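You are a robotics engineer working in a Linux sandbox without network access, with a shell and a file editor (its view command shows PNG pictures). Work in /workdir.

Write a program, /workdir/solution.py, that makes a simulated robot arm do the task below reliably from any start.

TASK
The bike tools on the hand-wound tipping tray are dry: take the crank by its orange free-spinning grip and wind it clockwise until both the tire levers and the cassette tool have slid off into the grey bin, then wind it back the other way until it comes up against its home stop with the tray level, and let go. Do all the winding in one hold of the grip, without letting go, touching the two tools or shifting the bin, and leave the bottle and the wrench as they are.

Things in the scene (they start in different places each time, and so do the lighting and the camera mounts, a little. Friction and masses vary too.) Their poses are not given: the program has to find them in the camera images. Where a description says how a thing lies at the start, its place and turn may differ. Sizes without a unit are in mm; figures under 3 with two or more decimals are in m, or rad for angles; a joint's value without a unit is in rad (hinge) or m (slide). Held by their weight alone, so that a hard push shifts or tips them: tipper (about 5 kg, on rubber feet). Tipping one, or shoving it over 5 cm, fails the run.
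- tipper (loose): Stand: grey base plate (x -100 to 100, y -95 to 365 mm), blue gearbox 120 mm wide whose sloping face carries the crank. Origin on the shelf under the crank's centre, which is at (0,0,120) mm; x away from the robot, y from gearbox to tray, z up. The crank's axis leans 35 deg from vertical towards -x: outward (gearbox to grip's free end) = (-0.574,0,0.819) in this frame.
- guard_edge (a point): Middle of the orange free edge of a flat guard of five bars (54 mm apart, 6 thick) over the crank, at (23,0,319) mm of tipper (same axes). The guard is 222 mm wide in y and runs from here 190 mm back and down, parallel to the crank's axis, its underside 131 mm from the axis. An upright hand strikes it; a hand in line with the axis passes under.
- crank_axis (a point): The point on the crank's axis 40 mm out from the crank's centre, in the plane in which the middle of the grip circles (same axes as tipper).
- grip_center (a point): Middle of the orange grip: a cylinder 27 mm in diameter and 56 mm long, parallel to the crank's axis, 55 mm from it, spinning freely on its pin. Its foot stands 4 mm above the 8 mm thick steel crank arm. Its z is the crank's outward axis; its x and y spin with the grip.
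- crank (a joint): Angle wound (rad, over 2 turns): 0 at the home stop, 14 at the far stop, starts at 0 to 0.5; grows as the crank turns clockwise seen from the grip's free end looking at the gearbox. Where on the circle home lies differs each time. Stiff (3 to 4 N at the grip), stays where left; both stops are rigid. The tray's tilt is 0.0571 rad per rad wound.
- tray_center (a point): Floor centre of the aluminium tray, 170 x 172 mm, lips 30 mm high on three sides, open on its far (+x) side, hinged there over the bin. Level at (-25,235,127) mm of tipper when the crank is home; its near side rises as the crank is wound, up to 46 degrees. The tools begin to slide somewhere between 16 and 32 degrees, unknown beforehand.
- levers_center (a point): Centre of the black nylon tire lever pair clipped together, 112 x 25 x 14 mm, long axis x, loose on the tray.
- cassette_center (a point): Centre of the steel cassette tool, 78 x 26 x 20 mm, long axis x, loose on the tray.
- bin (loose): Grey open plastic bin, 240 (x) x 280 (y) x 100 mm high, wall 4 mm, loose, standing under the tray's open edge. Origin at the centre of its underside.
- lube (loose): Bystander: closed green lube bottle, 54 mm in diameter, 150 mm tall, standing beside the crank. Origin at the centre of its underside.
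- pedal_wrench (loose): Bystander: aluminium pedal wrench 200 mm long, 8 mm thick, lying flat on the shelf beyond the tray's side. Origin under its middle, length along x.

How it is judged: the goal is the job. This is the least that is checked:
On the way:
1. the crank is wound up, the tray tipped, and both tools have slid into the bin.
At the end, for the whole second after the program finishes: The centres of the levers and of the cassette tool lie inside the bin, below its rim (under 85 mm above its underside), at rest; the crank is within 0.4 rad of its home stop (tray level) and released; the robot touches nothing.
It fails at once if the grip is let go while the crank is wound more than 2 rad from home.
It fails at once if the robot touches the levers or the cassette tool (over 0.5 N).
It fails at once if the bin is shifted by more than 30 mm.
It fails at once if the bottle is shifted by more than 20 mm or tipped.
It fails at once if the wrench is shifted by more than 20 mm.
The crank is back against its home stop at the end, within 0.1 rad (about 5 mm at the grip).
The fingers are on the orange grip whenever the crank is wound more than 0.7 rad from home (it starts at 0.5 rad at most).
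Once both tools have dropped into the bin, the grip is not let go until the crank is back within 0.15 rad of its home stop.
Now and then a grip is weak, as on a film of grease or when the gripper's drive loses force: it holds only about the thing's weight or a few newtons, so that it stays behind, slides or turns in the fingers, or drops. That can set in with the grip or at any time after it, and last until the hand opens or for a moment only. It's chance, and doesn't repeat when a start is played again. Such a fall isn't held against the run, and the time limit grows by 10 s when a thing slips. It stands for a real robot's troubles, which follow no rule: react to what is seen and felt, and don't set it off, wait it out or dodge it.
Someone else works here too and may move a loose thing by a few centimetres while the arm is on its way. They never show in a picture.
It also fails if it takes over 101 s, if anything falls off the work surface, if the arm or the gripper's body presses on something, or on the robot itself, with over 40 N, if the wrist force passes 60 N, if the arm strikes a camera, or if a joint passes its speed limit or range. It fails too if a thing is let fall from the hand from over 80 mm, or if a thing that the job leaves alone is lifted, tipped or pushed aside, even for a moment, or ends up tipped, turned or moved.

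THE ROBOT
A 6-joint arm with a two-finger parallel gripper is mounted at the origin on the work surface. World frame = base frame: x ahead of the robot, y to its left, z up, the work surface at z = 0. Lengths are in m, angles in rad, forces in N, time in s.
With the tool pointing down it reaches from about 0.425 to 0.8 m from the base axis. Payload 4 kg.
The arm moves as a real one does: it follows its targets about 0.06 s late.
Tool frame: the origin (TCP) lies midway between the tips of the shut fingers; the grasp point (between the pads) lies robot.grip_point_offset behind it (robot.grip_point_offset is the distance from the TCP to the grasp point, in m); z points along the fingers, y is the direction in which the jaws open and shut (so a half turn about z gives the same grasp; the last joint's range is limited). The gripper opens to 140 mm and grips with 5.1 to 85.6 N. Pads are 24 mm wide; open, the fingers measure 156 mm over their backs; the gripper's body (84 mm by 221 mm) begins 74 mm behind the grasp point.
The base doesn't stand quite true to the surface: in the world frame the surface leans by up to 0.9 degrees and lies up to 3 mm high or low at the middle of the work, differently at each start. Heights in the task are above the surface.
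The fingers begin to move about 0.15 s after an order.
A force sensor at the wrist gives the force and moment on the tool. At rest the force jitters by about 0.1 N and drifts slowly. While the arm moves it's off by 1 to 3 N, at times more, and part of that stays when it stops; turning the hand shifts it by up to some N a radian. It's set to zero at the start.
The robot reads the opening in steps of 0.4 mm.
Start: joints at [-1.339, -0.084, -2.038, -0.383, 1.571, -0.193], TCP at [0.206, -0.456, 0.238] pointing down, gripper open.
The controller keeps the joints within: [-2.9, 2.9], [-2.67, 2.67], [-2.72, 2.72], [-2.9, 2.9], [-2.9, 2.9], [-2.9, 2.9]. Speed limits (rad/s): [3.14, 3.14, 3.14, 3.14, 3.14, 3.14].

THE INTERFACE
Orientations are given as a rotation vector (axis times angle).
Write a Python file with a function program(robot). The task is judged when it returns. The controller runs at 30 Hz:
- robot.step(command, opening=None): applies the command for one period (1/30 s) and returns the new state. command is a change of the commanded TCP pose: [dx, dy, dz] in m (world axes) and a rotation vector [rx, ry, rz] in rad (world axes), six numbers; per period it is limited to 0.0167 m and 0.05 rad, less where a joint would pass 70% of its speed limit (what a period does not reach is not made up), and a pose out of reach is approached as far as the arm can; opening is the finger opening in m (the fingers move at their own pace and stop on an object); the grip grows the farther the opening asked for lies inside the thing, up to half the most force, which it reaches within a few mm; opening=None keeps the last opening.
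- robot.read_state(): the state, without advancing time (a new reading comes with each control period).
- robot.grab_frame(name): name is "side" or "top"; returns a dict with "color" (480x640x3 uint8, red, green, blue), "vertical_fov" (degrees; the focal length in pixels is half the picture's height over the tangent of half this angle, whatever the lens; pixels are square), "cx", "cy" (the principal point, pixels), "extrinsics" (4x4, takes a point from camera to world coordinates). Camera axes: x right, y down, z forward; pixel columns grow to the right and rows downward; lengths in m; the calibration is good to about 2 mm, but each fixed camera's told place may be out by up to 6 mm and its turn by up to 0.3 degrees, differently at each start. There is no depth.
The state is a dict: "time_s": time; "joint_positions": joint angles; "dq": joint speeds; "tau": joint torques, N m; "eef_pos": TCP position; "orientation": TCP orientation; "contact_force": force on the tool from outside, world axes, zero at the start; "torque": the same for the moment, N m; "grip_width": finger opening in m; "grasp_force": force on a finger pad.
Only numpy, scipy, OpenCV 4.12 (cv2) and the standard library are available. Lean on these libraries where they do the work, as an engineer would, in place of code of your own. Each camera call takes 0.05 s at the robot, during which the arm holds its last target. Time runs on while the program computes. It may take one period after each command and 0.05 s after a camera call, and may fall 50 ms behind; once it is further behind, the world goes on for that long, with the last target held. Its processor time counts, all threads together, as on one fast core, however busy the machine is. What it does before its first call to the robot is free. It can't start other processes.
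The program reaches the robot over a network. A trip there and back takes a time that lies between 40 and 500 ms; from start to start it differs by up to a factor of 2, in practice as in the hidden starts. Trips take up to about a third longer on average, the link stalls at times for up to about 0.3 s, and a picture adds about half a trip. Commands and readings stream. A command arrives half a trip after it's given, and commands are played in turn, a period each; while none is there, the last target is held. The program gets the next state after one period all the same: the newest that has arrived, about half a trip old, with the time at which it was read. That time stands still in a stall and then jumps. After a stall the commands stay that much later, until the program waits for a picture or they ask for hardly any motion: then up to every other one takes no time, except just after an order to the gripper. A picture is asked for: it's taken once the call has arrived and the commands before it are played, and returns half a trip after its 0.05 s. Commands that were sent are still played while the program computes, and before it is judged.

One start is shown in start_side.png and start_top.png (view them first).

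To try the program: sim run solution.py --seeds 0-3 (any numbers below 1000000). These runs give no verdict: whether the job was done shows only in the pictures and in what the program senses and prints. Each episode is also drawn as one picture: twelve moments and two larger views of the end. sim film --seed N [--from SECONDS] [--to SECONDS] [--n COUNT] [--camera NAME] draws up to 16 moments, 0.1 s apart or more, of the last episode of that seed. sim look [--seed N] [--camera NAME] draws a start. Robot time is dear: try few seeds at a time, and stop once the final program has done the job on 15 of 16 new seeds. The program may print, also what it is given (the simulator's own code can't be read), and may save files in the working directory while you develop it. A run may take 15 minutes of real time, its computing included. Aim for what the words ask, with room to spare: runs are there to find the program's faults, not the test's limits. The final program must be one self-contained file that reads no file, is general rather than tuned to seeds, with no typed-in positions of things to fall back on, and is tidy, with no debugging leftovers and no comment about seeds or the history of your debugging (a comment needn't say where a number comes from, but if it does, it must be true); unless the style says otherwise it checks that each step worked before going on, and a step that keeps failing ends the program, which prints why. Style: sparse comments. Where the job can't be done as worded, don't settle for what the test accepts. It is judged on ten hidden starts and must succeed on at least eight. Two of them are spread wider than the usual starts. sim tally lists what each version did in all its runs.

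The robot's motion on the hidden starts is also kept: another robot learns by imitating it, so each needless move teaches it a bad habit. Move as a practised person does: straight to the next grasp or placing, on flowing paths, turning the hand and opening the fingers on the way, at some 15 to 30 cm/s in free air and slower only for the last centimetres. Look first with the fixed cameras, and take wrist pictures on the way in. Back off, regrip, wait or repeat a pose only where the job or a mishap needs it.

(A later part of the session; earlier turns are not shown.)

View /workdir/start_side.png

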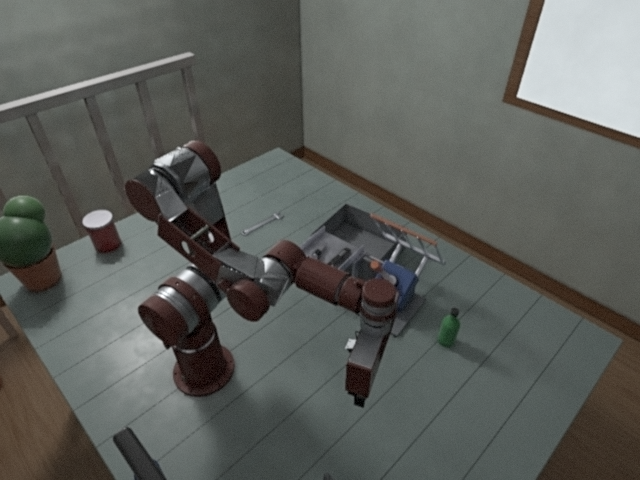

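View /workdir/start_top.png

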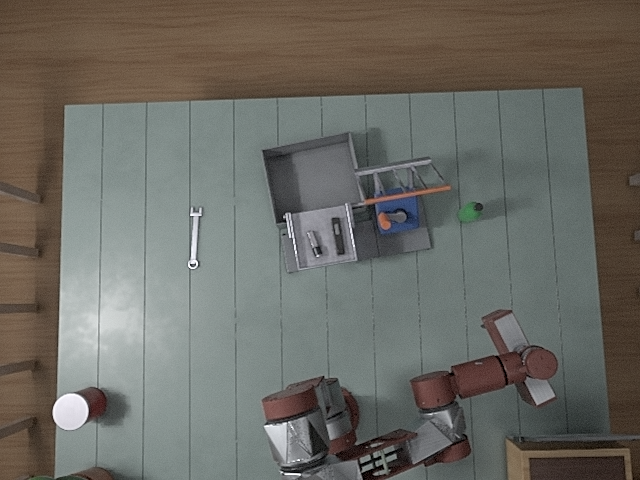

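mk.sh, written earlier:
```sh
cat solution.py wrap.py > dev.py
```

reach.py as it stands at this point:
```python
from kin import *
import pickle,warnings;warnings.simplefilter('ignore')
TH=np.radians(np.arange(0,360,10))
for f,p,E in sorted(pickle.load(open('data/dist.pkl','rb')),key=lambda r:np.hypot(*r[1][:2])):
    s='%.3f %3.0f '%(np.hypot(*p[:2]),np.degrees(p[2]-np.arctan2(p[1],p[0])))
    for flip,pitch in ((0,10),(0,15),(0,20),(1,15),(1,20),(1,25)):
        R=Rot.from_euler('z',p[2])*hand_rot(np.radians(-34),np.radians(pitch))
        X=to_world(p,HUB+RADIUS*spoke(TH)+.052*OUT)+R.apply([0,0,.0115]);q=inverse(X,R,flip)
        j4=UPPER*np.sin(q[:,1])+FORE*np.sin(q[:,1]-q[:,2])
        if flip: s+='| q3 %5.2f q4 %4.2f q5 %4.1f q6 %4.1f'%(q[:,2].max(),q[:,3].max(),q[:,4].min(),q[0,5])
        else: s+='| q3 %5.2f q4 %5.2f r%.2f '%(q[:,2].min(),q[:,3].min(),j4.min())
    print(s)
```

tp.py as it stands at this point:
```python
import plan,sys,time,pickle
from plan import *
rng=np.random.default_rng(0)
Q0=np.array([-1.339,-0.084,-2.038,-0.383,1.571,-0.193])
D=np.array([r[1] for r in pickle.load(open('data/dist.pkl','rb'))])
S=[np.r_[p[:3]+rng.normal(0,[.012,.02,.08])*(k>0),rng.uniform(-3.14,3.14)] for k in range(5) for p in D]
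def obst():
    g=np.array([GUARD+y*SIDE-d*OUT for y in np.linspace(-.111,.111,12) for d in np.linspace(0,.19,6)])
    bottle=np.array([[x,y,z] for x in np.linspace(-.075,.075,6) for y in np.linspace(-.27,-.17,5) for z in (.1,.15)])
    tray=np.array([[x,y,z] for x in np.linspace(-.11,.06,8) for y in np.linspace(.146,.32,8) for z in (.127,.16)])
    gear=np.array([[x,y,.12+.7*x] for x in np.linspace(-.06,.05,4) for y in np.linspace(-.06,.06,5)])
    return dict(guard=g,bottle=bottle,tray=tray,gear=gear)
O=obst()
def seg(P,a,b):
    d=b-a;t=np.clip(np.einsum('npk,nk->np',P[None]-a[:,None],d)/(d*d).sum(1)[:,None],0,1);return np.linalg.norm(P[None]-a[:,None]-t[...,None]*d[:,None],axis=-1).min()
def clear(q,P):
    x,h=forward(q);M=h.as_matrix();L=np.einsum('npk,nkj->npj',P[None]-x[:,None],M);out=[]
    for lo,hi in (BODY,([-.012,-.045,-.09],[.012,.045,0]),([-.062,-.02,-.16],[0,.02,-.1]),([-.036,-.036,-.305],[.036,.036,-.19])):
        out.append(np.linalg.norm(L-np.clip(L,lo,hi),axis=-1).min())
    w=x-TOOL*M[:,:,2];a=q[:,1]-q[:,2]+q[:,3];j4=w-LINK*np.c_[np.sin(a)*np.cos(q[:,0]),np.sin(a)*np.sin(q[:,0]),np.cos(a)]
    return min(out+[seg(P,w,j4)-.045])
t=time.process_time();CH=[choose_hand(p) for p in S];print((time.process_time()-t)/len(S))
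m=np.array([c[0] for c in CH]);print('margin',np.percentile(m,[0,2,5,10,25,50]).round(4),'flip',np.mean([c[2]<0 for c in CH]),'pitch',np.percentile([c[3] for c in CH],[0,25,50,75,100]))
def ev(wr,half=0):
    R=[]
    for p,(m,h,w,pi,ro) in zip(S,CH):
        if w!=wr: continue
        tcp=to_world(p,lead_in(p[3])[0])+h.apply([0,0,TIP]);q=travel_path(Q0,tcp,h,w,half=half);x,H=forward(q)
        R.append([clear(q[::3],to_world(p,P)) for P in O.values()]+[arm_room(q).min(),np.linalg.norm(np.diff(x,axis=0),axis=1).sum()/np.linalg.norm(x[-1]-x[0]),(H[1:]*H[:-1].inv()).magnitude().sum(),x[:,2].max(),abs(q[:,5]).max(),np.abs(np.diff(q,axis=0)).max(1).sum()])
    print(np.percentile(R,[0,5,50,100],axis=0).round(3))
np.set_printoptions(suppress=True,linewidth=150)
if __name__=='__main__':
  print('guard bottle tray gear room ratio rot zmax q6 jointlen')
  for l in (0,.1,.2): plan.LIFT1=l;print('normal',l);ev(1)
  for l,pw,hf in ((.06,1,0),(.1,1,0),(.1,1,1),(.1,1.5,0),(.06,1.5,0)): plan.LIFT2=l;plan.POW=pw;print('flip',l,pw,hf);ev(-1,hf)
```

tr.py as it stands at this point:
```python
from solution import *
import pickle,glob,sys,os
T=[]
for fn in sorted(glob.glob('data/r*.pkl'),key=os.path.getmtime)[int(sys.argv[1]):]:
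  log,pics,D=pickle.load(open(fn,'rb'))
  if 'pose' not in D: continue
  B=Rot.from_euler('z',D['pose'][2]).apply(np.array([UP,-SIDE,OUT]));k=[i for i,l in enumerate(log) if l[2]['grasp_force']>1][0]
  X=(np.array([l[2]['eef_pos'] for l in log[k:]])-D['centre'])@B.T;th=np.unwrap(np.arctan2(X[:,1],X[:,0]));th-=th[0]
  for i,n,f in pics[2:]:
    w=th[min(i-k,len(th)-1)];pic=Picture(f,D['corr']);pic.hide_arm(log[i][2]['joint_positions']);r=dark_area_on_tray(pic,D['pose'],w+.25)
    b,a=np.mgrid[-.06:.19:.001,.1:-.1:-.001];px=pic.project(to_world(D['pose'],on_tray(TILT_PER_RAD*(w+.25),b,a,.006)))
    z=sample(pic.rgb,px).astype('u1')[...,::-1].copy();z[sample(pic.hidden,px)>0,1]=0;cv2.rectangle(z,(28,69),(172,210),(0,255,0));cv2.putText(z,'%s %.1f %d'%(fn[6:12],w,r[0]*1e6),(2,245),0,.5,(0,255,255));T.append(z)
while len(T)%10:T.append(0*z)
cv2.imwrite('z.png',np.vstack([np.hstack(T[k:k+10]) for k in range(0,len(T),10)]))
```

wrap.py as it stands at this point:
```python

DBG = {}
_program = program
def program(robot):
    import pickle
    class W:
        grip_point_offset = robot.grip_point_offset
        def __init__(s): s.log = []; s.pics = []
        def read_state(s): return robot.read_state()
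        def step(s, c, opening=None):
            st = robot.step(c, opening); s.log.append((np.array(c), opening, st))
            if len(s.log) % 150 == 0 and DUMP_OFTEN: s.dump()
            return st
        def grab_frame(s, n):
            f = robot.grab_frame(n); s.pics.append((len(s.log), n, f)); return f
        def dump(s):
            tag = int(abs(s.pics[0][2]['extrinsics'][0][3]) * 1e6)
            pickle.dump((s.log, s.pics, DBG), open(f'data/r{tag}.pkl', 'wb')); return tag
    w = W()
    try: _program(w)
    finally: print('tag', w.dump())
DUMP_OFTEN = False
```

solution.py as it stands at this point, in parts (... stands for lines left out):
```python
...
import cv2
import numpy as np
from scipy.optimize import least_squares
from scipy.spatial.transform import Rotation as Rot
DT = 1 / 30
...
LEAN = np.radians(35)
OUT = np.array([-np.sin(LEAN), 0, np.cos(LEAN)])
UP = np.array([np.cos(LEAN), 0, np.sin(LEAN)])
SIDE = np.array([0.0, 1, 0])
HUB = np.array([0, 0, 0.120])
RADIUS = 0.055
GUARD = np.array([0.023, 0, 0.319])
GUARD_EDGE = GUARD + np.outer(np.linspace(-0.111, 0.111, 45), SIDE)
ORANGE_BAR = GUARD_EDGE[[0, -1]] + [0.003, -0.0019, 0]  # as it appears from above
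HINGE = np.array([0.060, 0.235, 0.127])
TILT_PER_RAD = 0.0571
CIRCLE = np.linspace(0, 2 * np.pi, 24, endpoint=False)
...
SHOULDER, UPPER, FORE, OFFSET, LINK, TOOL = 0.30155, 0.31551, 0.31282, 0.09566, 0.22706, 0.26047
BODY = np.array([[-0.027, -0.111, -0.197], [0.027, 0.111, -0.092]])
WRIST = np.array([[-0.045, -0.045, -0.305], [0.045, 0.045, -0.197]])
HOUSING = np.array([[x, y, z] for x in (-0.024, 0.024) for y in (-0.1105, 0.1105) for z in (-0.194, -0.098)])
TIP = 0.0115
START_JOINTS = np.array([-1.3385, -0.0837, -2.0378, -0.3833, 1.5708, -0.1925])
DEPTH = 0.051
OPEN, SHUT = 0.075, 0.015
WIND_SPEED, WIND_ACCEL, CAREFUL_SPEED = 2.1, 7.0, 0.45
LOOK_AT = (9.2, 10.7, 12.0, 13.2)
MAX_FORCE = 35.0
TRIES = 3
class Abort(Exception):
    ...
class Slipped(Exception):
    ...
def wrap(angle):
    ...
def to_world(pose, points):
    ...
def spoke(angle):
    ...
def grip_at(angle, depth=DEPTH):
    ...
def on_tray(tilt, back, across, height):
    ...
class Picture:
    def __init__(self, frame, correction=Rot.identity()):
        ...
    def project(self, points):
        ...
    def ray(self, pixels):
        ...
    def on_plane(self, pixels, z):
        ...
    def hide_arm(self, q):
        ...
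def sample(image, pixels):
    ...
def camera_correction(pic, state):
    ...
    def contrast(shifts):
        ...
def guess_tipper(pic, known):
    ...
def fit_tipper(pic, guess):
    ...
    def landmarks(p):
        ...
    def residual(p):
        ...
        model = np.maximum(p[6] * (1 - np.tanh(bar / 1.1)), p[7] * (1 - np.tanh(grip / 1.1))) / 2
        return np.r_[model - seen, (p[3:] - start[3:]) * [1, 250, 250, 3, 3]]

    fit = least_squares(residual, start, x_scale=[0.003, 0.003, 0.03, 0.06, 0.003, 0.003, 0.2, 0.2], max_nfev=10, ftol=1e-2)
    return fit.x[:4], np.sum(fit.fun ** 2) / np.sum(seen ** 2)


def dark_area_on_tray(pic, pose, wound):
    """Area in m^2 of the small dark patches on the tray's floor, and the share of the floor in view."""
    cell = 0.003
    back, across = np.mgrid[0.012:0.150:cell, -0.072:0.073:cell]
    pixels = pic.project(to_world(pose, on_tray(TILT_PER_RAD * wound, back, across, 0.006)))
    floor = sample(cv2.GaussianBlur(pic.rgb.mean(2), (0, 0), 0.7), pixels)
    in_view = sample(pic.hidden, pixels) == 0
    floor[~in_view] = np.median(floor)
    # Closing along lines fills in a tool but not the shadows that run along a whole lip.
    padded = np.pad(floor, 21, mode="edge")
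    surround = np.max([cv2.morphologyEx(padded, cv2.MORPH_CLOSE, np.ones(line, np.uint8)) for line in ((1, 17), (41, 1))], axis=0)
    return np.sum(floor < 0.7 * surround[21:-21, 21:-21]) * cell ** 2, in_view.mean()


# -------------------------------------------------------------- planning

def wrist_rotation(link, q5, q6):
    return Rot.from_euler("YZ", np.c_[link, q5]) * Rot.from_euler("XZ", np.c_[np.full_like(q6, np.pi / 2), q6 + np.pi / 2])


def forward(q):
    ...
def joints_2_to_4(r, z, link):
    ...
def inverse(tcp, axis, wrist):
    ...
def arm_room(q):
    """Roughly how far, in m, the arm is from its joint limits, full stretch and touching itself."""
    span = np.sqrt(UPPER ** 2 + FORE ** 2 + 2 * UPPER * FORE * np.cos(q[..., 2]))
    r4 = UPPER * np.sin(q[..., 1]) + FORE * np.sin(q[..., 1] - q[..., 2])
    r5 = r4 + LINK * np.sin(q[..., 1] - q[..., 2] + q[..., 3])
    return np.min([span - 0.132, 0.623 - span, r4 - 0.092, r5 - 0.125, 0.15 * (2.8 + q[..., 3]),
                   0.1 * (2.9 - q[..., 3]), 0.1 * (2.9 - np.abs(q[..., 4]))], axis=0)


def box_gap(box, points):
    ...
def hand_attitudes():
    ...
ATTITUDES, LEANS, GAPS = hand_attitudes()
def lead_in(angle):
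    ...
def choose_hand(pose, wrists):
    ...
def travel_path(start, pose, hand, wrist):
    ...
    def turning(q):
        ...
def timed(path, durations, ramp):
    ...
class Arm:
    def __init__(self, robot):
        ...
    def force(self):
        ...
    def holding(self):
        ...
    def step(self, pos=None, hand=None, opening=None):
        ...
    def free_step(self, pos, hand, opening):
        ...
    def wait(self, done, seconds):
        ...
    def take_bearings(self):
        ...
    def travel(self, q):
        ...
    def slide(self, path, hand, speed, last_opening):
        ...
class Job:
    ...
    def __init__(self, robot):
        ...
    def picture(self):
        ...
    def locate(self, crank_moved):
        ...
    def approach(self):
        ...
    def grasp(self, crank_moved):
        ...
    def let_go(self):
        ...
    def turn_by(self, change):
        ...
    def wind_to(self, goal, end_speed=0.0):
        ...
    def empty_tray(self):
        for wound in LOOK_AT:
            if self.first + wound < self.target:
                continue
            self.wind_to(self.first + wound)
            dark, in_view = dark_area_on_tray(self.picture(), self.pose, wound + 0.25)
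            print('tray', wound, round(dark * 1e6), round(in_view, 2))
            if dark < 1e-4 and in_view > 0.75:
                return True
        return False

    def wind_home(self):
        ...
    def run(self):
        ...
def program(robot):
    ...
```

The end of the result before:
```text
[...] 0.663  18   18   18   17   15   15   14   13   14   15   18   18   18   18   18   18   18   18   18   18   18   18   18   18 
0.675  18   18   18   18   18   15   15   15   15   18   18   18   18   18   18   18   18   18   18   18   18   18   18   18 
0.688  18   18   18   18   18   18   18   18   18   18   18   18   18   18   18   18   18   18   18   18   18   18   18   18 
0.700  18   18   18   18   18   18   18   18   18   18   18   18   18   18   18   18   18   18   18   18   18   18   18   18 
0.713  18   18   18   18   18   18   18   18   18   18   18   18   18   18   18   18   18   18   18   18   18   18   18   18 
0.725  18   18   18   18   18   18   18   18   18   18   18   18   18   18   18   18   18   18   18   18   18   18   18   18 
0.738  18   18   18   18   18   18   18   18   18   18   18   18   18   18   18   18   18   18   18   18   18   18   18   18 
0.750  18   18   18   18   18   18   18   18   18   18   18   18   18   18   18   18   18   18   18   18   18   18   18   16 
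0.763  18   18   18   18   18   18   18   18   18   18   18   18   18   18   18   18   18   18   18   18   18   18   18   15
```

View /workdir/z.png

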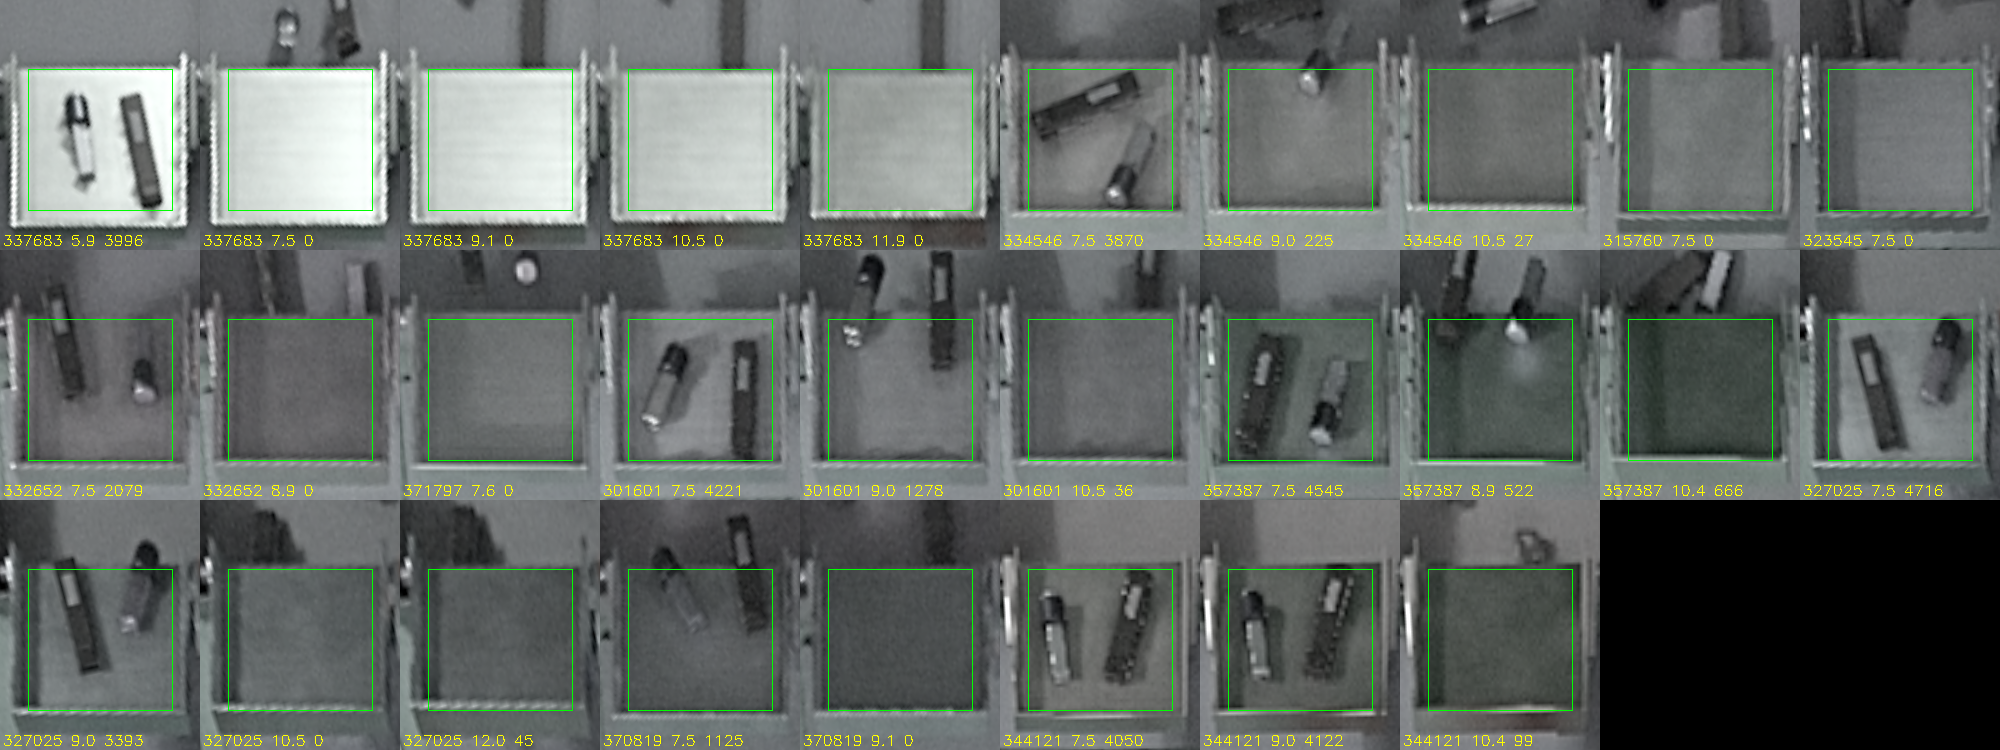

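```bash
cd /workdir; python - <<'E'
s=open('solution.py').read()
def rep(a,b):
    global s
    assert s.count(a)==1,a
    s=s.replace(a,b)
rep("0.012:0.150:cell, -0.072:0.073:cell","0.012:0.145:cell, -0.066:0.067:cell")
rep("floor < 0.7 * surround[21:-21, 21:-21])","floor < 0.75 * surround[21:-21, 21:-21] - 4)")
rep("""    return np.min([span - 0.132, 0.623 - span, r4 - 0.092, r5""","""    z4 = SHOULDER + UPPER * np.cos(q[..., 1]) + FORE * np.cos(q[..., 1] - q[..., 2])
    return np.min([span - 0.132, 0.623 - span, z4 - 0.06, r4 - 0.092, r5""")
rep("full stretch and touching itself","full stretch, the surface and itself")
open('solution.py','w').write(s)
E
python tr.py 0; cat > full.py <<'E'
from solution import *
import pickle
np.set_printoptions(suppress=True,linewidth=190,precision=3)
rng=np.random.default_rng(0)
D=np.array([r[1] for r in pickle.load(open('data/dist.pkl','rb'))])
S=[np.r_[p[:3]+rng.normal(0,[.02,.04,.15])*(k>0),rng.uniform(-3.14,3.14)] for k in range(8) for p in D]
guard=np.array([GUARD+y*SIDE-d*OUT for y in np.linspace(-.111,.111,12) for d in np.linspace(0,.19,6)])
bottle=np.array([[x,y,z] for x in np.linspace(-.085,.085,6) for y in np.linspace(-.27,-.155,5) for z in (.08,.15)])
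tray=lambda m:on_tray(*np.meshgrid(np.radians(np.linspace(0,m,5)),np.linspace(0,.173,6),np.linspace(-.089,.089,6),[0,.03])).reshape(-1,3)
plate=np.array([[-.1,y,.012] for y in np.linspace(-.095,.365,12)])
def seg(P,a,b):
    d=b-a;t=np.clip(np.einsum('npk,nk->np',P[None]-a[:,None],d)/(d*d).sum(1)[:,None],0,1);return np.linalg.norm(P[None]-a[:,None]-t[...,None]*d[:,None],axis=-1).min()
def gaps(q,P):
    x,h=forward(q);M=h.as_matrix();L=(P[None]-x[:,None])@M
    lean=np.cumsum(q[:,1:4]*[1,-1,1],1);J=np.cumsum(np.stack([np.sin(lean),0*lean,np.cos(lean)],-1)*np.array([UPPER,FORE,LINK])[:,None],1)+[0,0,SHOULDER]
    b=Rot.from_euler('z',q[:,0]);e,j4,w=(b.apply(J[:,k]) for k in range(3));l=b.apply([0,OFFSET,0])
    return [min(box_gap(BODY,L),box_gap(np.array([[-.062,-.02,-.16],[0,.02,-.1]]),L),box_gap(WRIST,L)),min(seg(P,j4+l,w+l)-.042,seg(P,j4-.3*l,j4+l)-.05,seg(P,e,j4)-.05)]
R=[]
for p in S:
    r,h,w=choose_hand(p,(1,-1));q=travel_path(START_JOINTS,p,h,w);H=forward(q[-1:])[1][0]
    x=to_world(p,np.vstack([grip_at(np.linspace(0,6.283,37)),lead_in(p[3])]))+H.apply([0,0,TIP]);c=inverse(x,H.apply([0,0,1]),w);c=np.c_[c,0*c[:,0]];c[:,5]=(forward(c)[1].inv()*H).as_rotvec()[:,2]
    o=lambda P:to_world(p,P)
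    R.append([r,arm_room(q).min(),*gaps(q,o(np.vstack([guard,tray(2),plate]))),*gaps(q,o(bottle)),*gaps(c,o(np.vstack([guard,tray(45),plate]))),*gaps(c,o(bottle)),abs(c[:,5]).max(),abs(np.diff(c[:37],axis=0)).max()/.1745*WIND_SPEED,w,np.hypot(*p[:2]),np.degrees(p[2]-np.arctan2(p[1],p[0]))])
R=np.array(R);print('room pathroom | travel: hand arm  bottle: hand arm | wind: hand arm  bottle: hand arm | q6 dq w R rel');print(np.percentile(R,[0,1,5,50,100],axis=0),(R[:,12]<0).mean())
for k in (0,1,2,3,4,7,8): print(k);print(R[R[:,k].argsort()[:3]])
for k in (10,11): print(k);print(R[R[:,k].argsort()[-5:]])
E
OMP_NUM_THREADS=1 python full.py
```

View /workdir/z.png

```text
room pathroom | travel: hand arm  bottle: hand arm | wind: hand arm  bottle: hand arm | q6 dq w R rel
[[  0.004   0.007   0.037   0.056   0.047   0.158   0.005   0.111   0.028   0.112   0.183   0.402  -1.      0.431 -44.905]
 [  0.008   0.013   0.043   0.067   0.056   0.162   0.011   0.112   0.028   0.119   0.433   0.423  -1.      0.46  -29.799]
 [  0.012   0.019   0.044   0.07    0.076   0.173   0.018   0.117   0.031   0.13    1.002   0.434  -1.      0.48  -14.419]
 [  0.018   0.035   0.058   0.208   0.113   0.226   0.022   0.142   0.043   0.166   1.882   0.602   1.      0.568  20.362]
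 [  0.022   0.093   0.113   0.26    0.159   0.263   0.031   0.17    0.054   0.183   2.867   1.127   1.      0.713  53.735]] 0.4270833333333333
0
[[ 0.004  0.028  0.092  0.252  0.111  0.214  0.023  0.162  0.037  0.14   1.036  0.895  1.     0.516 29.505]
 [ 0.004  0.03   0.092  0.219  0.119  0.241  0.005  0.143  0.048  0.183  1.978  0.789  1.     0.537 23.193]
 [ 0.005  0.023  0.096  0.249  0.125  0.221  0.023  0.163  0.037  0.14   1.251  1.084  1.     0.54  26.131]]
1
[[ 0.018  0.007  0.037  0.076  0.089  0.226  0.022  0.129  0.043  0.166  2.508  0.714 -1.     0.461 -9.441]
 [ 0.008  0.009  0.043  0.068  0.099  0.168  0.011  0.143  0.034  0.122  1.675  0.799 -1.     0.483 30.542]
 [ 0.018  0.009  0.045  0.072  0.086  0.23   0.022  0.127  0.043  0.166  2.454  0.75  -1.     0.45  -7.418]]
2
[[ 0.018  0.007  0.037  0.076  0.089  0.226  0.022  0.129  0.043  0.166  2.508  0.714 -1.     0.461 -9.441]
 [ 0.012  0.025  0.042  0.202  0.143  0.205  0.019  0.162  0.037  0.14   0.844  0.65   1.     0.498 32.867]
 [ 0.011  0.013  0.042  0.067  0.09   0.167  0.012  0.138  0.028  0.126  2.003  0.83  -1.     0.522 25.568]]
3
[[  0.018   0.067   0.045   0.056   0.124   0.186   0.022   0.136   0.043   0.166   0.654   0.647  -1.      0.476 -22.316]
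 [  0.018   0.067   0.047   0.058   0.099   0.162   0.022   0.134   0.043   0.166   0.481   0.559  -1.      0.533 -27.866]
 [  0.018   0.063   0.048   0.06    0.102   0.174   0.022   0.112   0.043   0.166   0.183   0.589  -1.      0.484 -44.905]]
4
[[  0.018   0.08    0.044   0.072   0.047   0.198   0.022   0.137   0.043   0.166   2.735   0.612  -1.      0.587 -19.813]
 [  0.018   0.083   0.044   0.067   0.05    0.188   0.022   0.135   0.043   0.166   2.668   0.53   -1.      0.53  -16.183]
 [  0.018   0.037   0.055   0.074   0.053   0.185   0.022   0.135   0.043   0.166   2.855   0.534  -1.      0.51  -27.247]]
7
[[ 0.018  0.027  0.05   0.077  0.124  0.196  0.022  0.111  0.043  0.128  1.777  0.721 -1.     0.498 20.291]
 [ 0.018  0.032  0.053  0.079  0.115  0.179  0.022  0.111  0.043  0.122  1.783  0.759 -1.     0.463 17.315]
 [ 0.018  0.035  0.048  0.075  0.141  0.212  0.022  0.111  0.043  0.125  1.8    0.704 -1.     0.475 17.796]]
8
[[ 0.014  0.015  0.06   0.086  0.09   0.182  0.015  0.136  0.028  0.131  2.089  0.806 -1.     0.54  22.316]
 [ 0.014  0.02   0.048  0.079  0.127  0.226  0.015  0.136  0.028  0.133  2.1    0.799 -1.     0.54  22.081]
 [ 0.018  0.019  0.052  0.079  0.097  0.213  0.018  0.135  0.028  0.149  2.18   0.779 -1.     0.559 18.324]]
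10
[[  0.018   0.086   0.046   0.068   0.056   0.198   0.022   0.135   0.043   0.166   2.679   0.533  -1.      0.533 -16.827]
 [  0.018   0.08    0.044   0.072   0.047   0.198   0.022   0.137   0.043   0.166   2.735   0.612  -1.      0.587 -19.813]
 [  0.018   0.034   0.052   0.074   0.057   0.183   0.022   0.136   0.043   0.166   2.738   0.641  -1.      0.48  -20.702]
 [  0.018   0.037   0.055   0.074   0.053   0.185   0.022   0.135   0.043   0.166   2.855   0.534  -1.      0.51  -27.247]
 [  0.018   0.022   0.055   0.077   0.054   0.184   0.022   0.134   0.043   0.166   2.867   0.622  -1.      0.474 -27.741]]
11
[[ 0.016  0.025  0.053  0.21   0.124  0.21   0.028  0.164  0.036  0.148  1.743  1.02   1.     0.55  19.253]
 [ 0.016  0.022  0.104  0.257  0.094  0.207  0.031  0.156  0.033  0.142  1.321  1.06   1.     0.551 29.039]
 [ 0.017  0.019  0.103  0.241  0.117  0.225  0.031  0.158  0.033  0.142  1.492  1.069  1.     0.567 26.173]
 [ 0.005  0.023  0.096  0.249  0.125  0.221  0.023  0.163  0.037  0.14   1.251  1.084  1.     0.54  26.131]
 [ 0.011  0.022  0.098  0.257  0.113  0.215  0.023  0.164  0.037  0.14   1.383  1.127  1.     0.552 23.839]]
```

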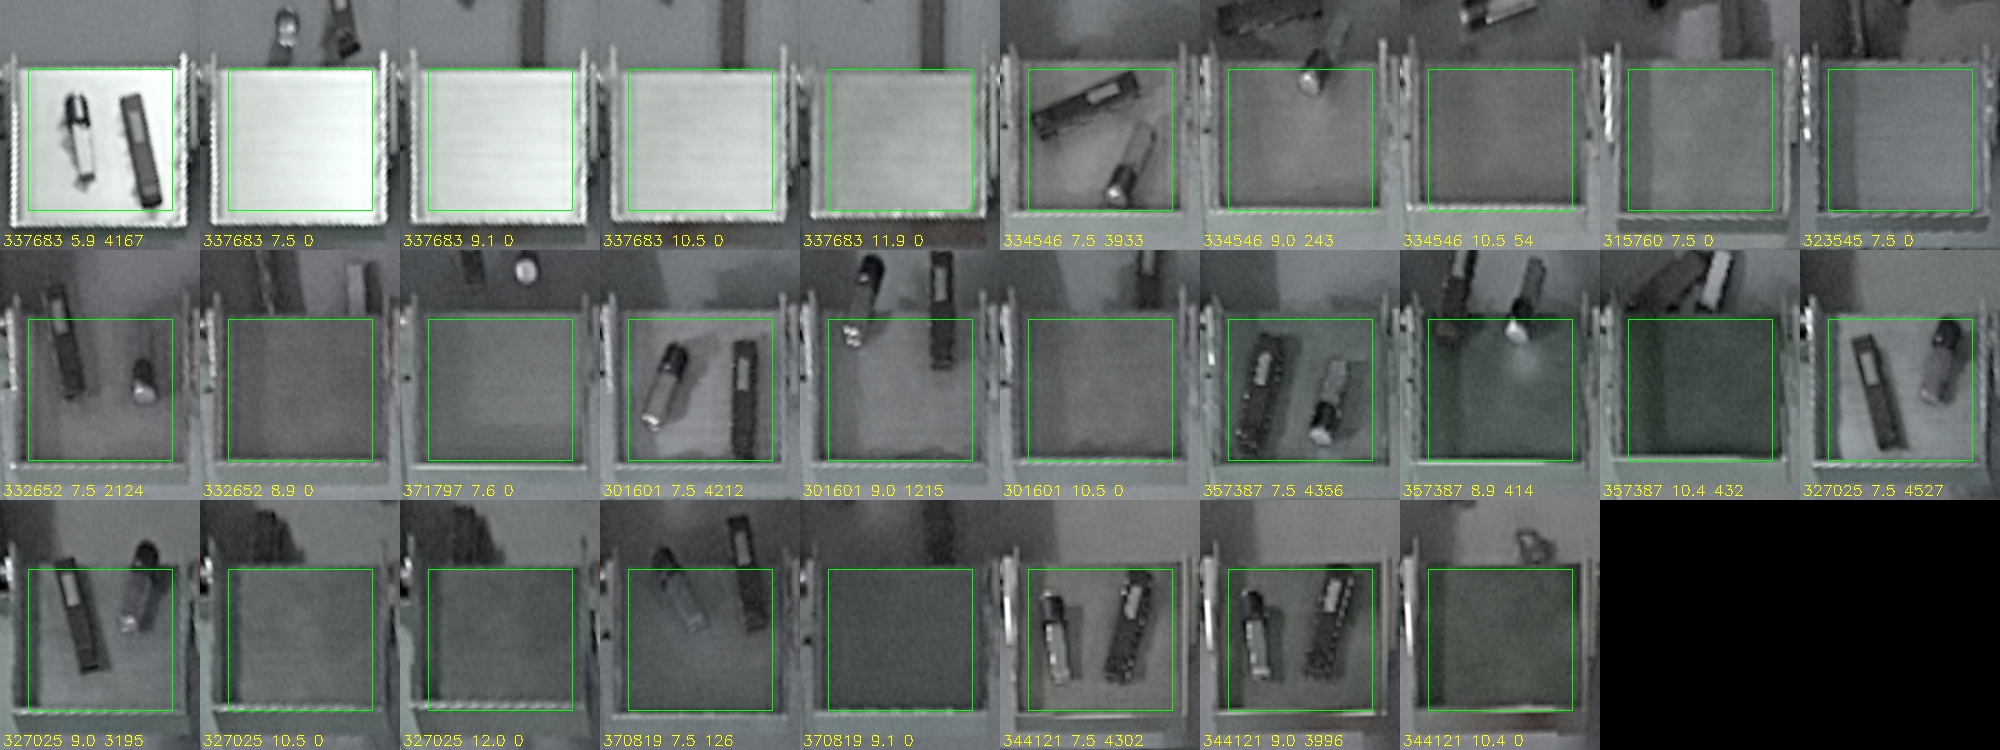

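```bash
cd /workdir; cat > tr2.py <<'E'
from solution import *
import pickle,glob,sys,os
FL=[]
for fn in sorted(glob.glob('data/r*.pkl'),key=os.path.getmtime):
  log,pics,D=pickle.load(open(fn,'rb'))
  if 'pose' not in D: continue
  B=Rot.from_euler('z',D['pose'][2]).apply(np.array([UP,-SIDE,OUT]));k=[i for i,l in enumerate(log) if l[2]['grasp_force']>1][0]
  X=(np.array([l[2]['eef_pos'] for l in log[k:]])-D['centre'])@B.T;th=np.unwrap(np.arctan2(X[:,1],X[:,0]));th-=th[0]
  for i,n,f in pics[2:]:
    w=th[min(i-k,len(th)-1)];pic=Picture(f,D['corr'])
    if w<3: continue
    b,a=np.mgrid[.012:.145:.003,-.072:.073:.003];px=pic.project(to_world(D['pose'],on_tray(TILT_PER_RAD*(w+.25),b,a,.006)))
    FL.append(sample(cv2.GaussianBlur(pic.rgb.mean(2),(0,0),.7),px))
T=[]
for f in FL:
    L=np.log(f+5);col=np.percentile(L,80,axis=0);d=L-col;d-=np.median(d,axis=1,keepdims=True)
    m=cv2.morphologyEx((np.abs(d)>.22).astype('u1'),cv2.MORPH_OPEN,np.ones((2,2),'u1'))
    z=np.vstack([np.clip(f/np.median(f)*128,0,255),np.clip(128+d*200,0,255),m*255]).astype('u1');z=cv2.resize(z,None,fx=3,fy=3,interpolation=0);cv2.putText(z,'%d %d'%(m.sum()*9,np.median(f)),(2,z.shape[0]-5),0,.6,160,2);T.append(z)
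while len(T)%14:T.append(0*z)
cv2.imwrite('z.png',np.vstack([np.hstack(T[k:k+14]) for k in range(0,len(T),14)]))
E
python tr2.py
```

View /workdir/z.png

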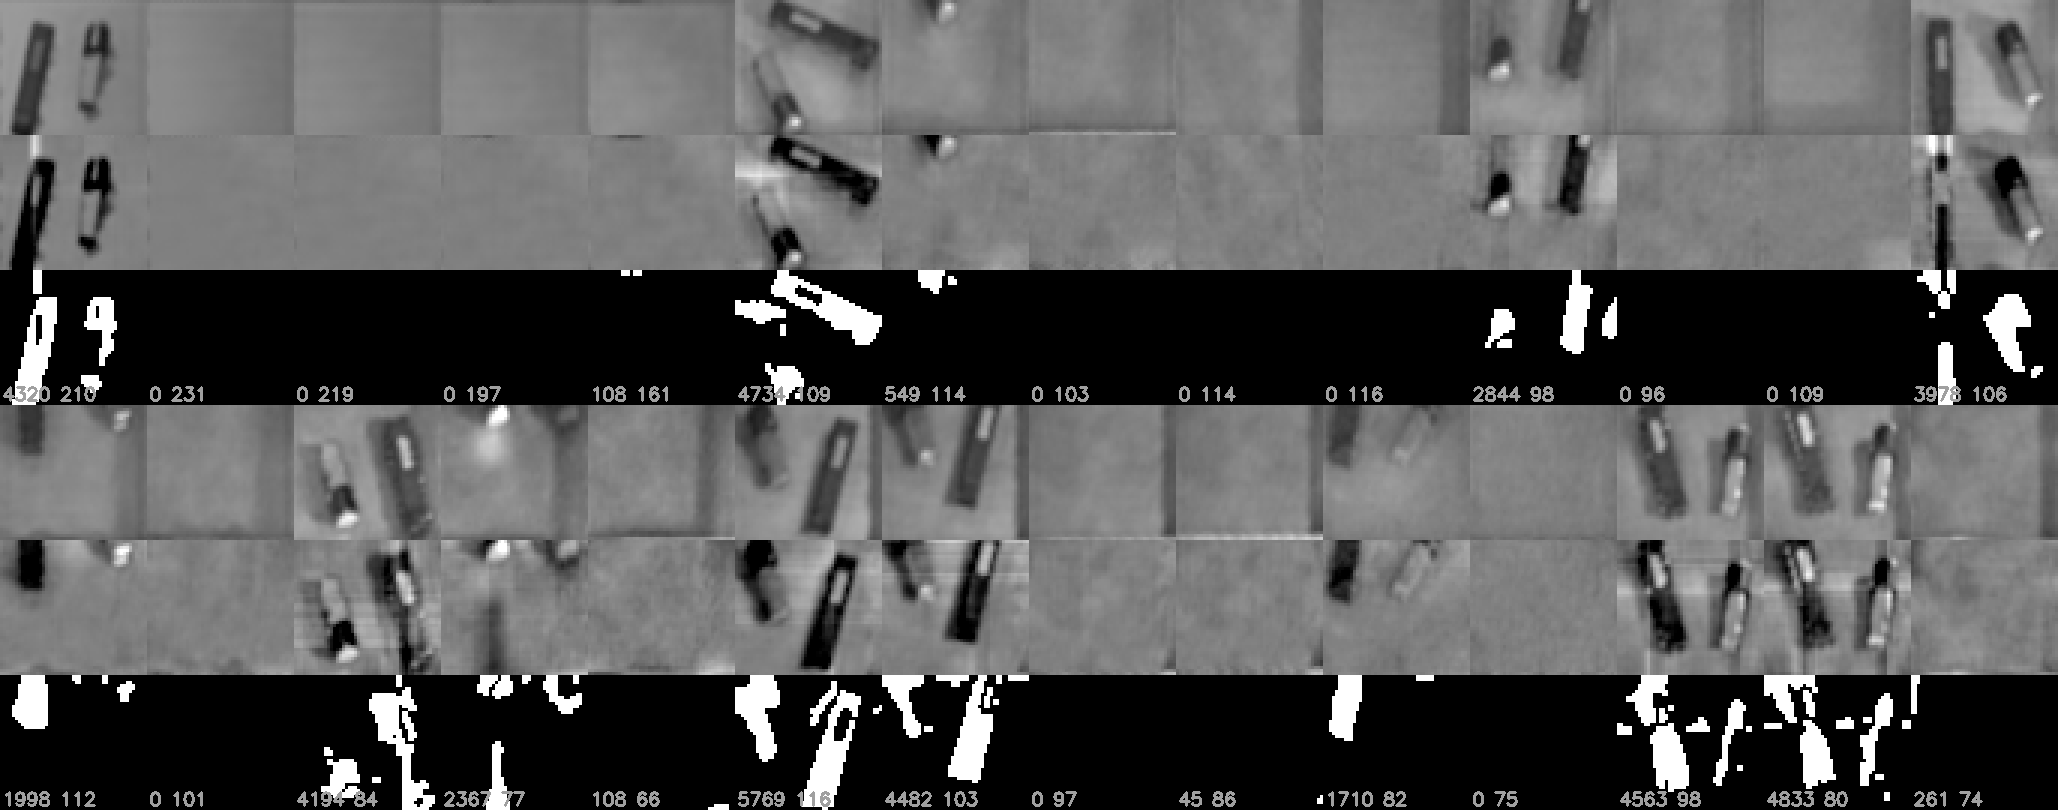

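```bash
cd /workdir; python - <<'E'
s=open('solution.py').read()
a=s.index("def dark_area_on_tray");b=s.index("# -------------------------------------------------------------- planning")
s=s[:a]+'''def area_on_tray(pic, pose, wound):
    """Area in m^2 of whatever stands out from the tray's floor, and the share of the floor in view."""
    cell = 0.003
    back, across = np.mgrid[0.015:0.142:cell, -0.072:0.073:cell]
    pixels = pic.project(to_world(pose, on_tray(TILT_PER_RAD * wound, back, across, 0.006)))
    floor = np.log(5 + sample(cv2.GaussianBlur(pic.rgb.mean(2), (0, 0), 0.7), pixels))
    in_view = sample(pic.hidden, pixels) == 0
    floor[~in_view] = np.median(floor)
    # The lips' shadows run along whole rows and columns; the tools do not.
    floor -= np.median(floor, axis=0)
    floor -= np.median(floor, axis=1, keepdims=True)
    patches = cv2.morphologyEx(np.uint8(in_view & (np.abs(floor) > 0.22)), cv2.MORPH_OPEN, np.ones((2, 2), np.uint8))
    return patches.sum() * cell ** 2, in_view.mean()


'''+s[b:]
s=s.replace("dark, in_view = dark_area_on_tray","area, in_view = area_on_tray").replace("round(dark * 1e6)","round(area * 1e6)").replace("dark < 1e-4","area < 2.5e-4")
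open('solution.py','w').write(s)
w=open('wrap.py').read()
w=w.replace("""    finally: print""","""    finally:
        if 'job' in DBG:
            j = DBG.pop('job'); pic = j.picture(); g = guess_tipper(pic, j.pose); p, e = fit_tipper(pic, g)
            print('END angle-home', round(wrap(p[3] - DBG['home']), 3), 'shift mm', (1e3 * (p[:2] - DBG['pose'][:2])).round(1), round(e, 3))
        print""")
open('wrap.py','w').write(w)
E
sed -i 's/dark_area_on_tray/area_on_tray/;s/z\[sample.*=0;cv2.rect/cv2.rect/;s/T.append(z)$/T.append(z);print(fn[6:12],round(w,1),round(r[0]*1e6),end=" | ")/' tr.py; python tr.py 0; echo
cat > inject.py <<'E'

_loc = Job.locate
def loc(self, crank_moved):
    first = self.pose is None
    _loc(self, crank_moved)
    if first: self.pose = self.pose + [0.025, -0.025, 0.1, 0]
Job.locate = loc
_tb = Job.turn_by
def tb(self, change):
    _tb(self, change)
    if 'slip' not in DBG and self.target > self.first + 0.1:
        DBG['slip'] = 1; raise Slipped
Job.turn_by = tb
E
sh mk.sh; cat dev.py inject.py > dev2.py; sim run dev2.py --seeds 3; sim run dev2.py --seeds 6
```

```text
337683 5.9 3591 | 337683 7.5 0 | 337683 9.1 0 | 337683 10.5 0 | 337683 11.9 0 | 334546 7.5 4905 | 334546 9.0 486 | 334546 10.5 0 | 315760 7.5 0 | 323545 7.5 0 | 332652 7.5 2151 | 332652 8.9 0 | 371797 7.6 0 | 301601 7.5 3069 | 301601 9.0 1818 | 301601 10.5 0 | 357387 7.5 3429 | 357387 8.9 1773 | 357387 10.4 72 | 327025 7.5 5247 | 327025 9.0 3510 | 327025 10.5 0 | 327025 12.0 54 | 370819 7.5 1530 | 370819 9.1 0 | 344121 7.5 4005 | 344121 9.0 3618 | 344121 10.4 0 | 
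seed 3: ran (19.18 s)
  peaks (forces smoothed over 0.04 s; joint_speed as a share of its limit): {'wrist_N': 20.39, 'joint_speed': 0.45}
  printed:
    fit [ 0.5648 -0.237   0.1883 -0.0395] 0.014
    room 0.018 1 [ 0.08 -0.22  0.02]
    fit [ 0.5653 -0.237   0.1885 -0.0438] 0.015
    bearing [-0.3  0.5 -1.1] 0.0024
    The grip slipped in the fingers; taking it again. 0.011259334591620561 3.8833
    fit [ 0.5647 -0.2369  0.1886  0.0671] 0.015
    bearing [ 0.3 -0.1  1.2] 0.0024
    tray 9.2 0 1.0
    home -0.104 13.1
    Done: tray emptied, crank home.
    END angle-home 0.053 shift mm [-2.1  2.2] 0.013
    tag 315760
seed 3 drawn, picture: /workdir/pics/film_17_3.png
1 run
seed 6: ran (20.3 s)
  peaks (forces smoothed over 0.04 s; joint_speed as a share of its limit): {'wrist_N': 19.03, 'joint_speed': 0.32}
  printed:
    fit [ 0.554  -0.0771  0.0157 -0.3444] 0.018
    room 0.018 1 [ 0.1  -0.27  0.03]
    fit [ 0.5541 -0.0774  0.0154 -0.3567] 0.019
    bearing [ 0.6 -1.3  0.1] 0.0024
    The grip slipped in the fingers; taking it again. -0.03323384004411484 4.6417
    fit [ 0.5537 -0.0772  0.0155 -0.3442] 0.019
    bearing [-0.8  1.7 -0. ] 0.0025
    tray 9.2 0 1.0
    home -0.13 13.0
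    Done: tray emptied, crank home.
    END angle-home 0.051 shift mm [-0.8 -0.1] 0.025
    tag 371797
seed 6 drawn, picture: /workdir/pics/film_18_6.png
1 run
```

```bash
cd /workdir; cat > a3.py <<'E'
from solution import *
import pickle,sys
np.set_printoptions(suppress=True,linewidth=190,precision=1)
for tag in sys.argv[1:]:
  log,pics,D=pickle.load(open(f'data/r{tag}.pkl','rb'));B=Rot.from_euler('z',D['pose'][2]).apply(np.array([UP,-SIDE,OUT]))
  k=[i for i,l in enumerate(log) if l[2]['grasp_force']>1][-1]
  for c,o,s in log[k-20:k+8]:
    X=(s['eef_pos']-D['centre'])@B.T;th=np.arctan2(X[1],X[0]);F=(s['contact_force']-D['zero'])@B.T
    print('%.2f th %.3f r %.1f Ft %.1f Fr %.1f g %.0f w %.1f'%(s['time_s'],th,np.hypot(*X[:2])*1e3,F[1]*np.cos(th)-F[0]*np.sin(th),F[0]*np.cos(th)+F[1]*np.sin(th),s['grasp_force'],s['grip_width']*1e3),o)
E
python a3.py 315760 371797
```

```text
16.10 th 0.013 r 54.2 Ft 2.7 Fr -1.0 g 43 w 26.2 None
16.13 th -0.002 r 54.2 Ft 2.7 Fr -0.8 g 43 w 26.2 None
16.17 th -0.020 r 54.2 Ft 2.4 Fr -0.8 g 43 w 26.2 None
16.20 th -0.036 r 54.2 Ft 2.4 Fr -0.6 g 43 w 26.2 None
16.23 th -0.052 r 54.1 Ft 2.9 Fr -0.0 g 43 w 26.2 None
16.27 th -0.069 r 54.1 Ft 2.4 Fr -0.3 g 43 w 26.2 None
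16.30 th -0.086 r 54.1 Ft 2.6 Fr -0.4 g 43 w 26.2 None
16.33 th -0.102 r 54.1 Ft 2.7 Fr -0.5 g 43 w 26.2 None
16.37 th -0.117 r 54.1 Ft 3.4 Fr -0.2 g 43 w 26.2 None
16.40 th -0.123 r 54.0 Ft 6.4 Fr 0.3 g 43 w 26.2 None
16.43 th -0.127 r 53.9 Ft 8.2 Fr 1.1 g 43 w 26.2 None
16.47 th -0.133 r 53.8 Ft 10.8 Fr 2.1 g 43 w 26.2 None
16.50 th -0.137 r 53.7 Ft 12.9 Fr 2.6 g 43 w 26.2 None
16.53 th -0.142 r 53.5 Ft 15.0 Fr 3.5 g 43 w 26.2 0.075
16.57 th -0.147 r 53.4 Ft 16.5 Fr 4.1 g 43 w 26.2 0.075
16.61 th -0.161 r 53.2 Ft 15.5 Fr 2.8 g 43 w 26.2 0.075
16.63 th -0.172 r 53.2 Ft 14.4 Fr 1.7 g 43 w 26.2 0.075
16.67 th -0.185 r 53.2 Ft 12.7 Fr 1.2 g 43 w 26.2 None
16.70 th -0.185 r 53.3 Ft 10.2 Fr 0.9 g 43 w 26.2 None
16.73 th -0.176 r 53.4 Ft 6.6 Fr 0.1 g 43 w 26.2 None
16.77 th -0.162 r 53.6 Ft 1.2 Fr -1.3 g 10 w 26.6 None
16.80 th -0.157 r 53.8 Ft 0.5 Fr -0.1 g 0 w 28.8 None
16.83 th -0.154 r 54.0 Ft 0.1 Fr 0.5 g 0 w 33.7 None
16.87 th -0.154 r 54.1 Ft -0.3 Fr 0.3 g 0 w 40.0 None
16.90 th -0.154 r 54.0 Ft -0.3 Fr 0.1 g 0 w 46.8 0.075
16.93 th -0.154 r 53.9 Ft -0.4 Fr 0.1 g 0 w 54.2 0.075
16.97 th -0.154 r 53.9 Ft -0.2 Fr 0.1 g 0 w 61.3 0.075
17.00 th -0.154 r 54.0 Ft -0.4 Fr 0.4 g 0 w 68.1 0.075
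17.05 th -0.297 r 54.5 Ft 2.9 Fr -2.2 g 43 w 26.2 None
17.23 th -0.385 r 54.3 Ft 2.4 Fr -2.2 g 43 w 26.2 None
17.27 th -0.399 r 54.3 Ft 3.7 Fr -1.3 g 43 w 26.2 None
17.30 th -0.399 r 54.3 Ft 4.1 Fr -1.4 g 43 w 26.2 None
17.33 th -0.399 r 54.2 Ft 4.7 Fr -1.0 g 43 w 26.2 None
17.37 th -0.401 r 54.2 Ft 5.5 Fr -0.8 g 43 w 26.2 None
17.39 th -0.402 r 54.2 Ft 5.5 Fr -0.5 g 43 w 26.2 None
17.43 th -0.401 r 54.2 Ft 5.7 Fr -0.6 g 43 w 26.2 None
17.47 th -0.404 r 54.1 Ft 7.3 Fr 0.0 g 43 w 26.2 None
17.50 th -0.408 r 54.1 Ft 8.8 Fr 1.3 g 43 w 26.2 None
17.53 th -0.412 r 53.9 Ft 10.7 Fr 2.1 g 43 w 26.2 None
17.57 th -0.416 r 53.8 Ft 12.5 Fr 2.9 g 43 w 26.2 None
17.60 th -0.420 r 53.7 Ft 14.3 Fr 3.4 g 43 w 26.2 0.075
17.63 th -0.424 r 53.6 Ft 15.7 Fr 4.3 g 43 w 26.2 0.075
17.67 th -0.428 r 53.5 Ft 16.8 Fr 5.0 g 43 w 26.2 0.075
17.70 th -0.428 r 53.5 Ft 17.3 Fr 5.4 g 43 w 26.2 0.075
17.73 th -0.429 r 53.5 Ft 17.8 Fr 5.6 g 43 w 26.2 None
17.77 th -0.430 r 53.5 Ft 17.6 Fr 6.2 g 43 w 26.2 None
17.80 th -0.428 r 53.5 Ft 15.8 Fr 5.7 g 43 w 26.2 None
17.83 th -0.422 r 53.6 Ft 11.9 Fr 4.2 g 43 w 26.2 None
17.87 th -0.413 r 53.8 Ft 8.7 Fr 2.7 g 43 w 26.2 None
17.90 th -0.414 r 54.2 Ft 3.4 Fr 0.3 g 1 w 28.8 None
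17.93 th -0.430 r 55.1 Ft 0.1 Fr -0.2 g 0 w 33.7 None
17.97 th -0.438 r 55.6 Ft -0.5 Fr 0.9 g 0 w 40.0 None
18.00 th -0.435 r 55.4 Ft -0.3 Fr -0.2 g 0 w 46.8 0.075
18.03 th -0.428 r 54.9 Ft 0.2 Fr -0.5 g 0 w 53.9 0.075
18.07 th -0.428 r 54.8 Ft 0.3 Fr -0.3 g 0 w 61.3 0.075
18.10 th -0.433 r 55.0 Ft -0.1 Fr 0.3 g 0 w 68.1 0.075
```

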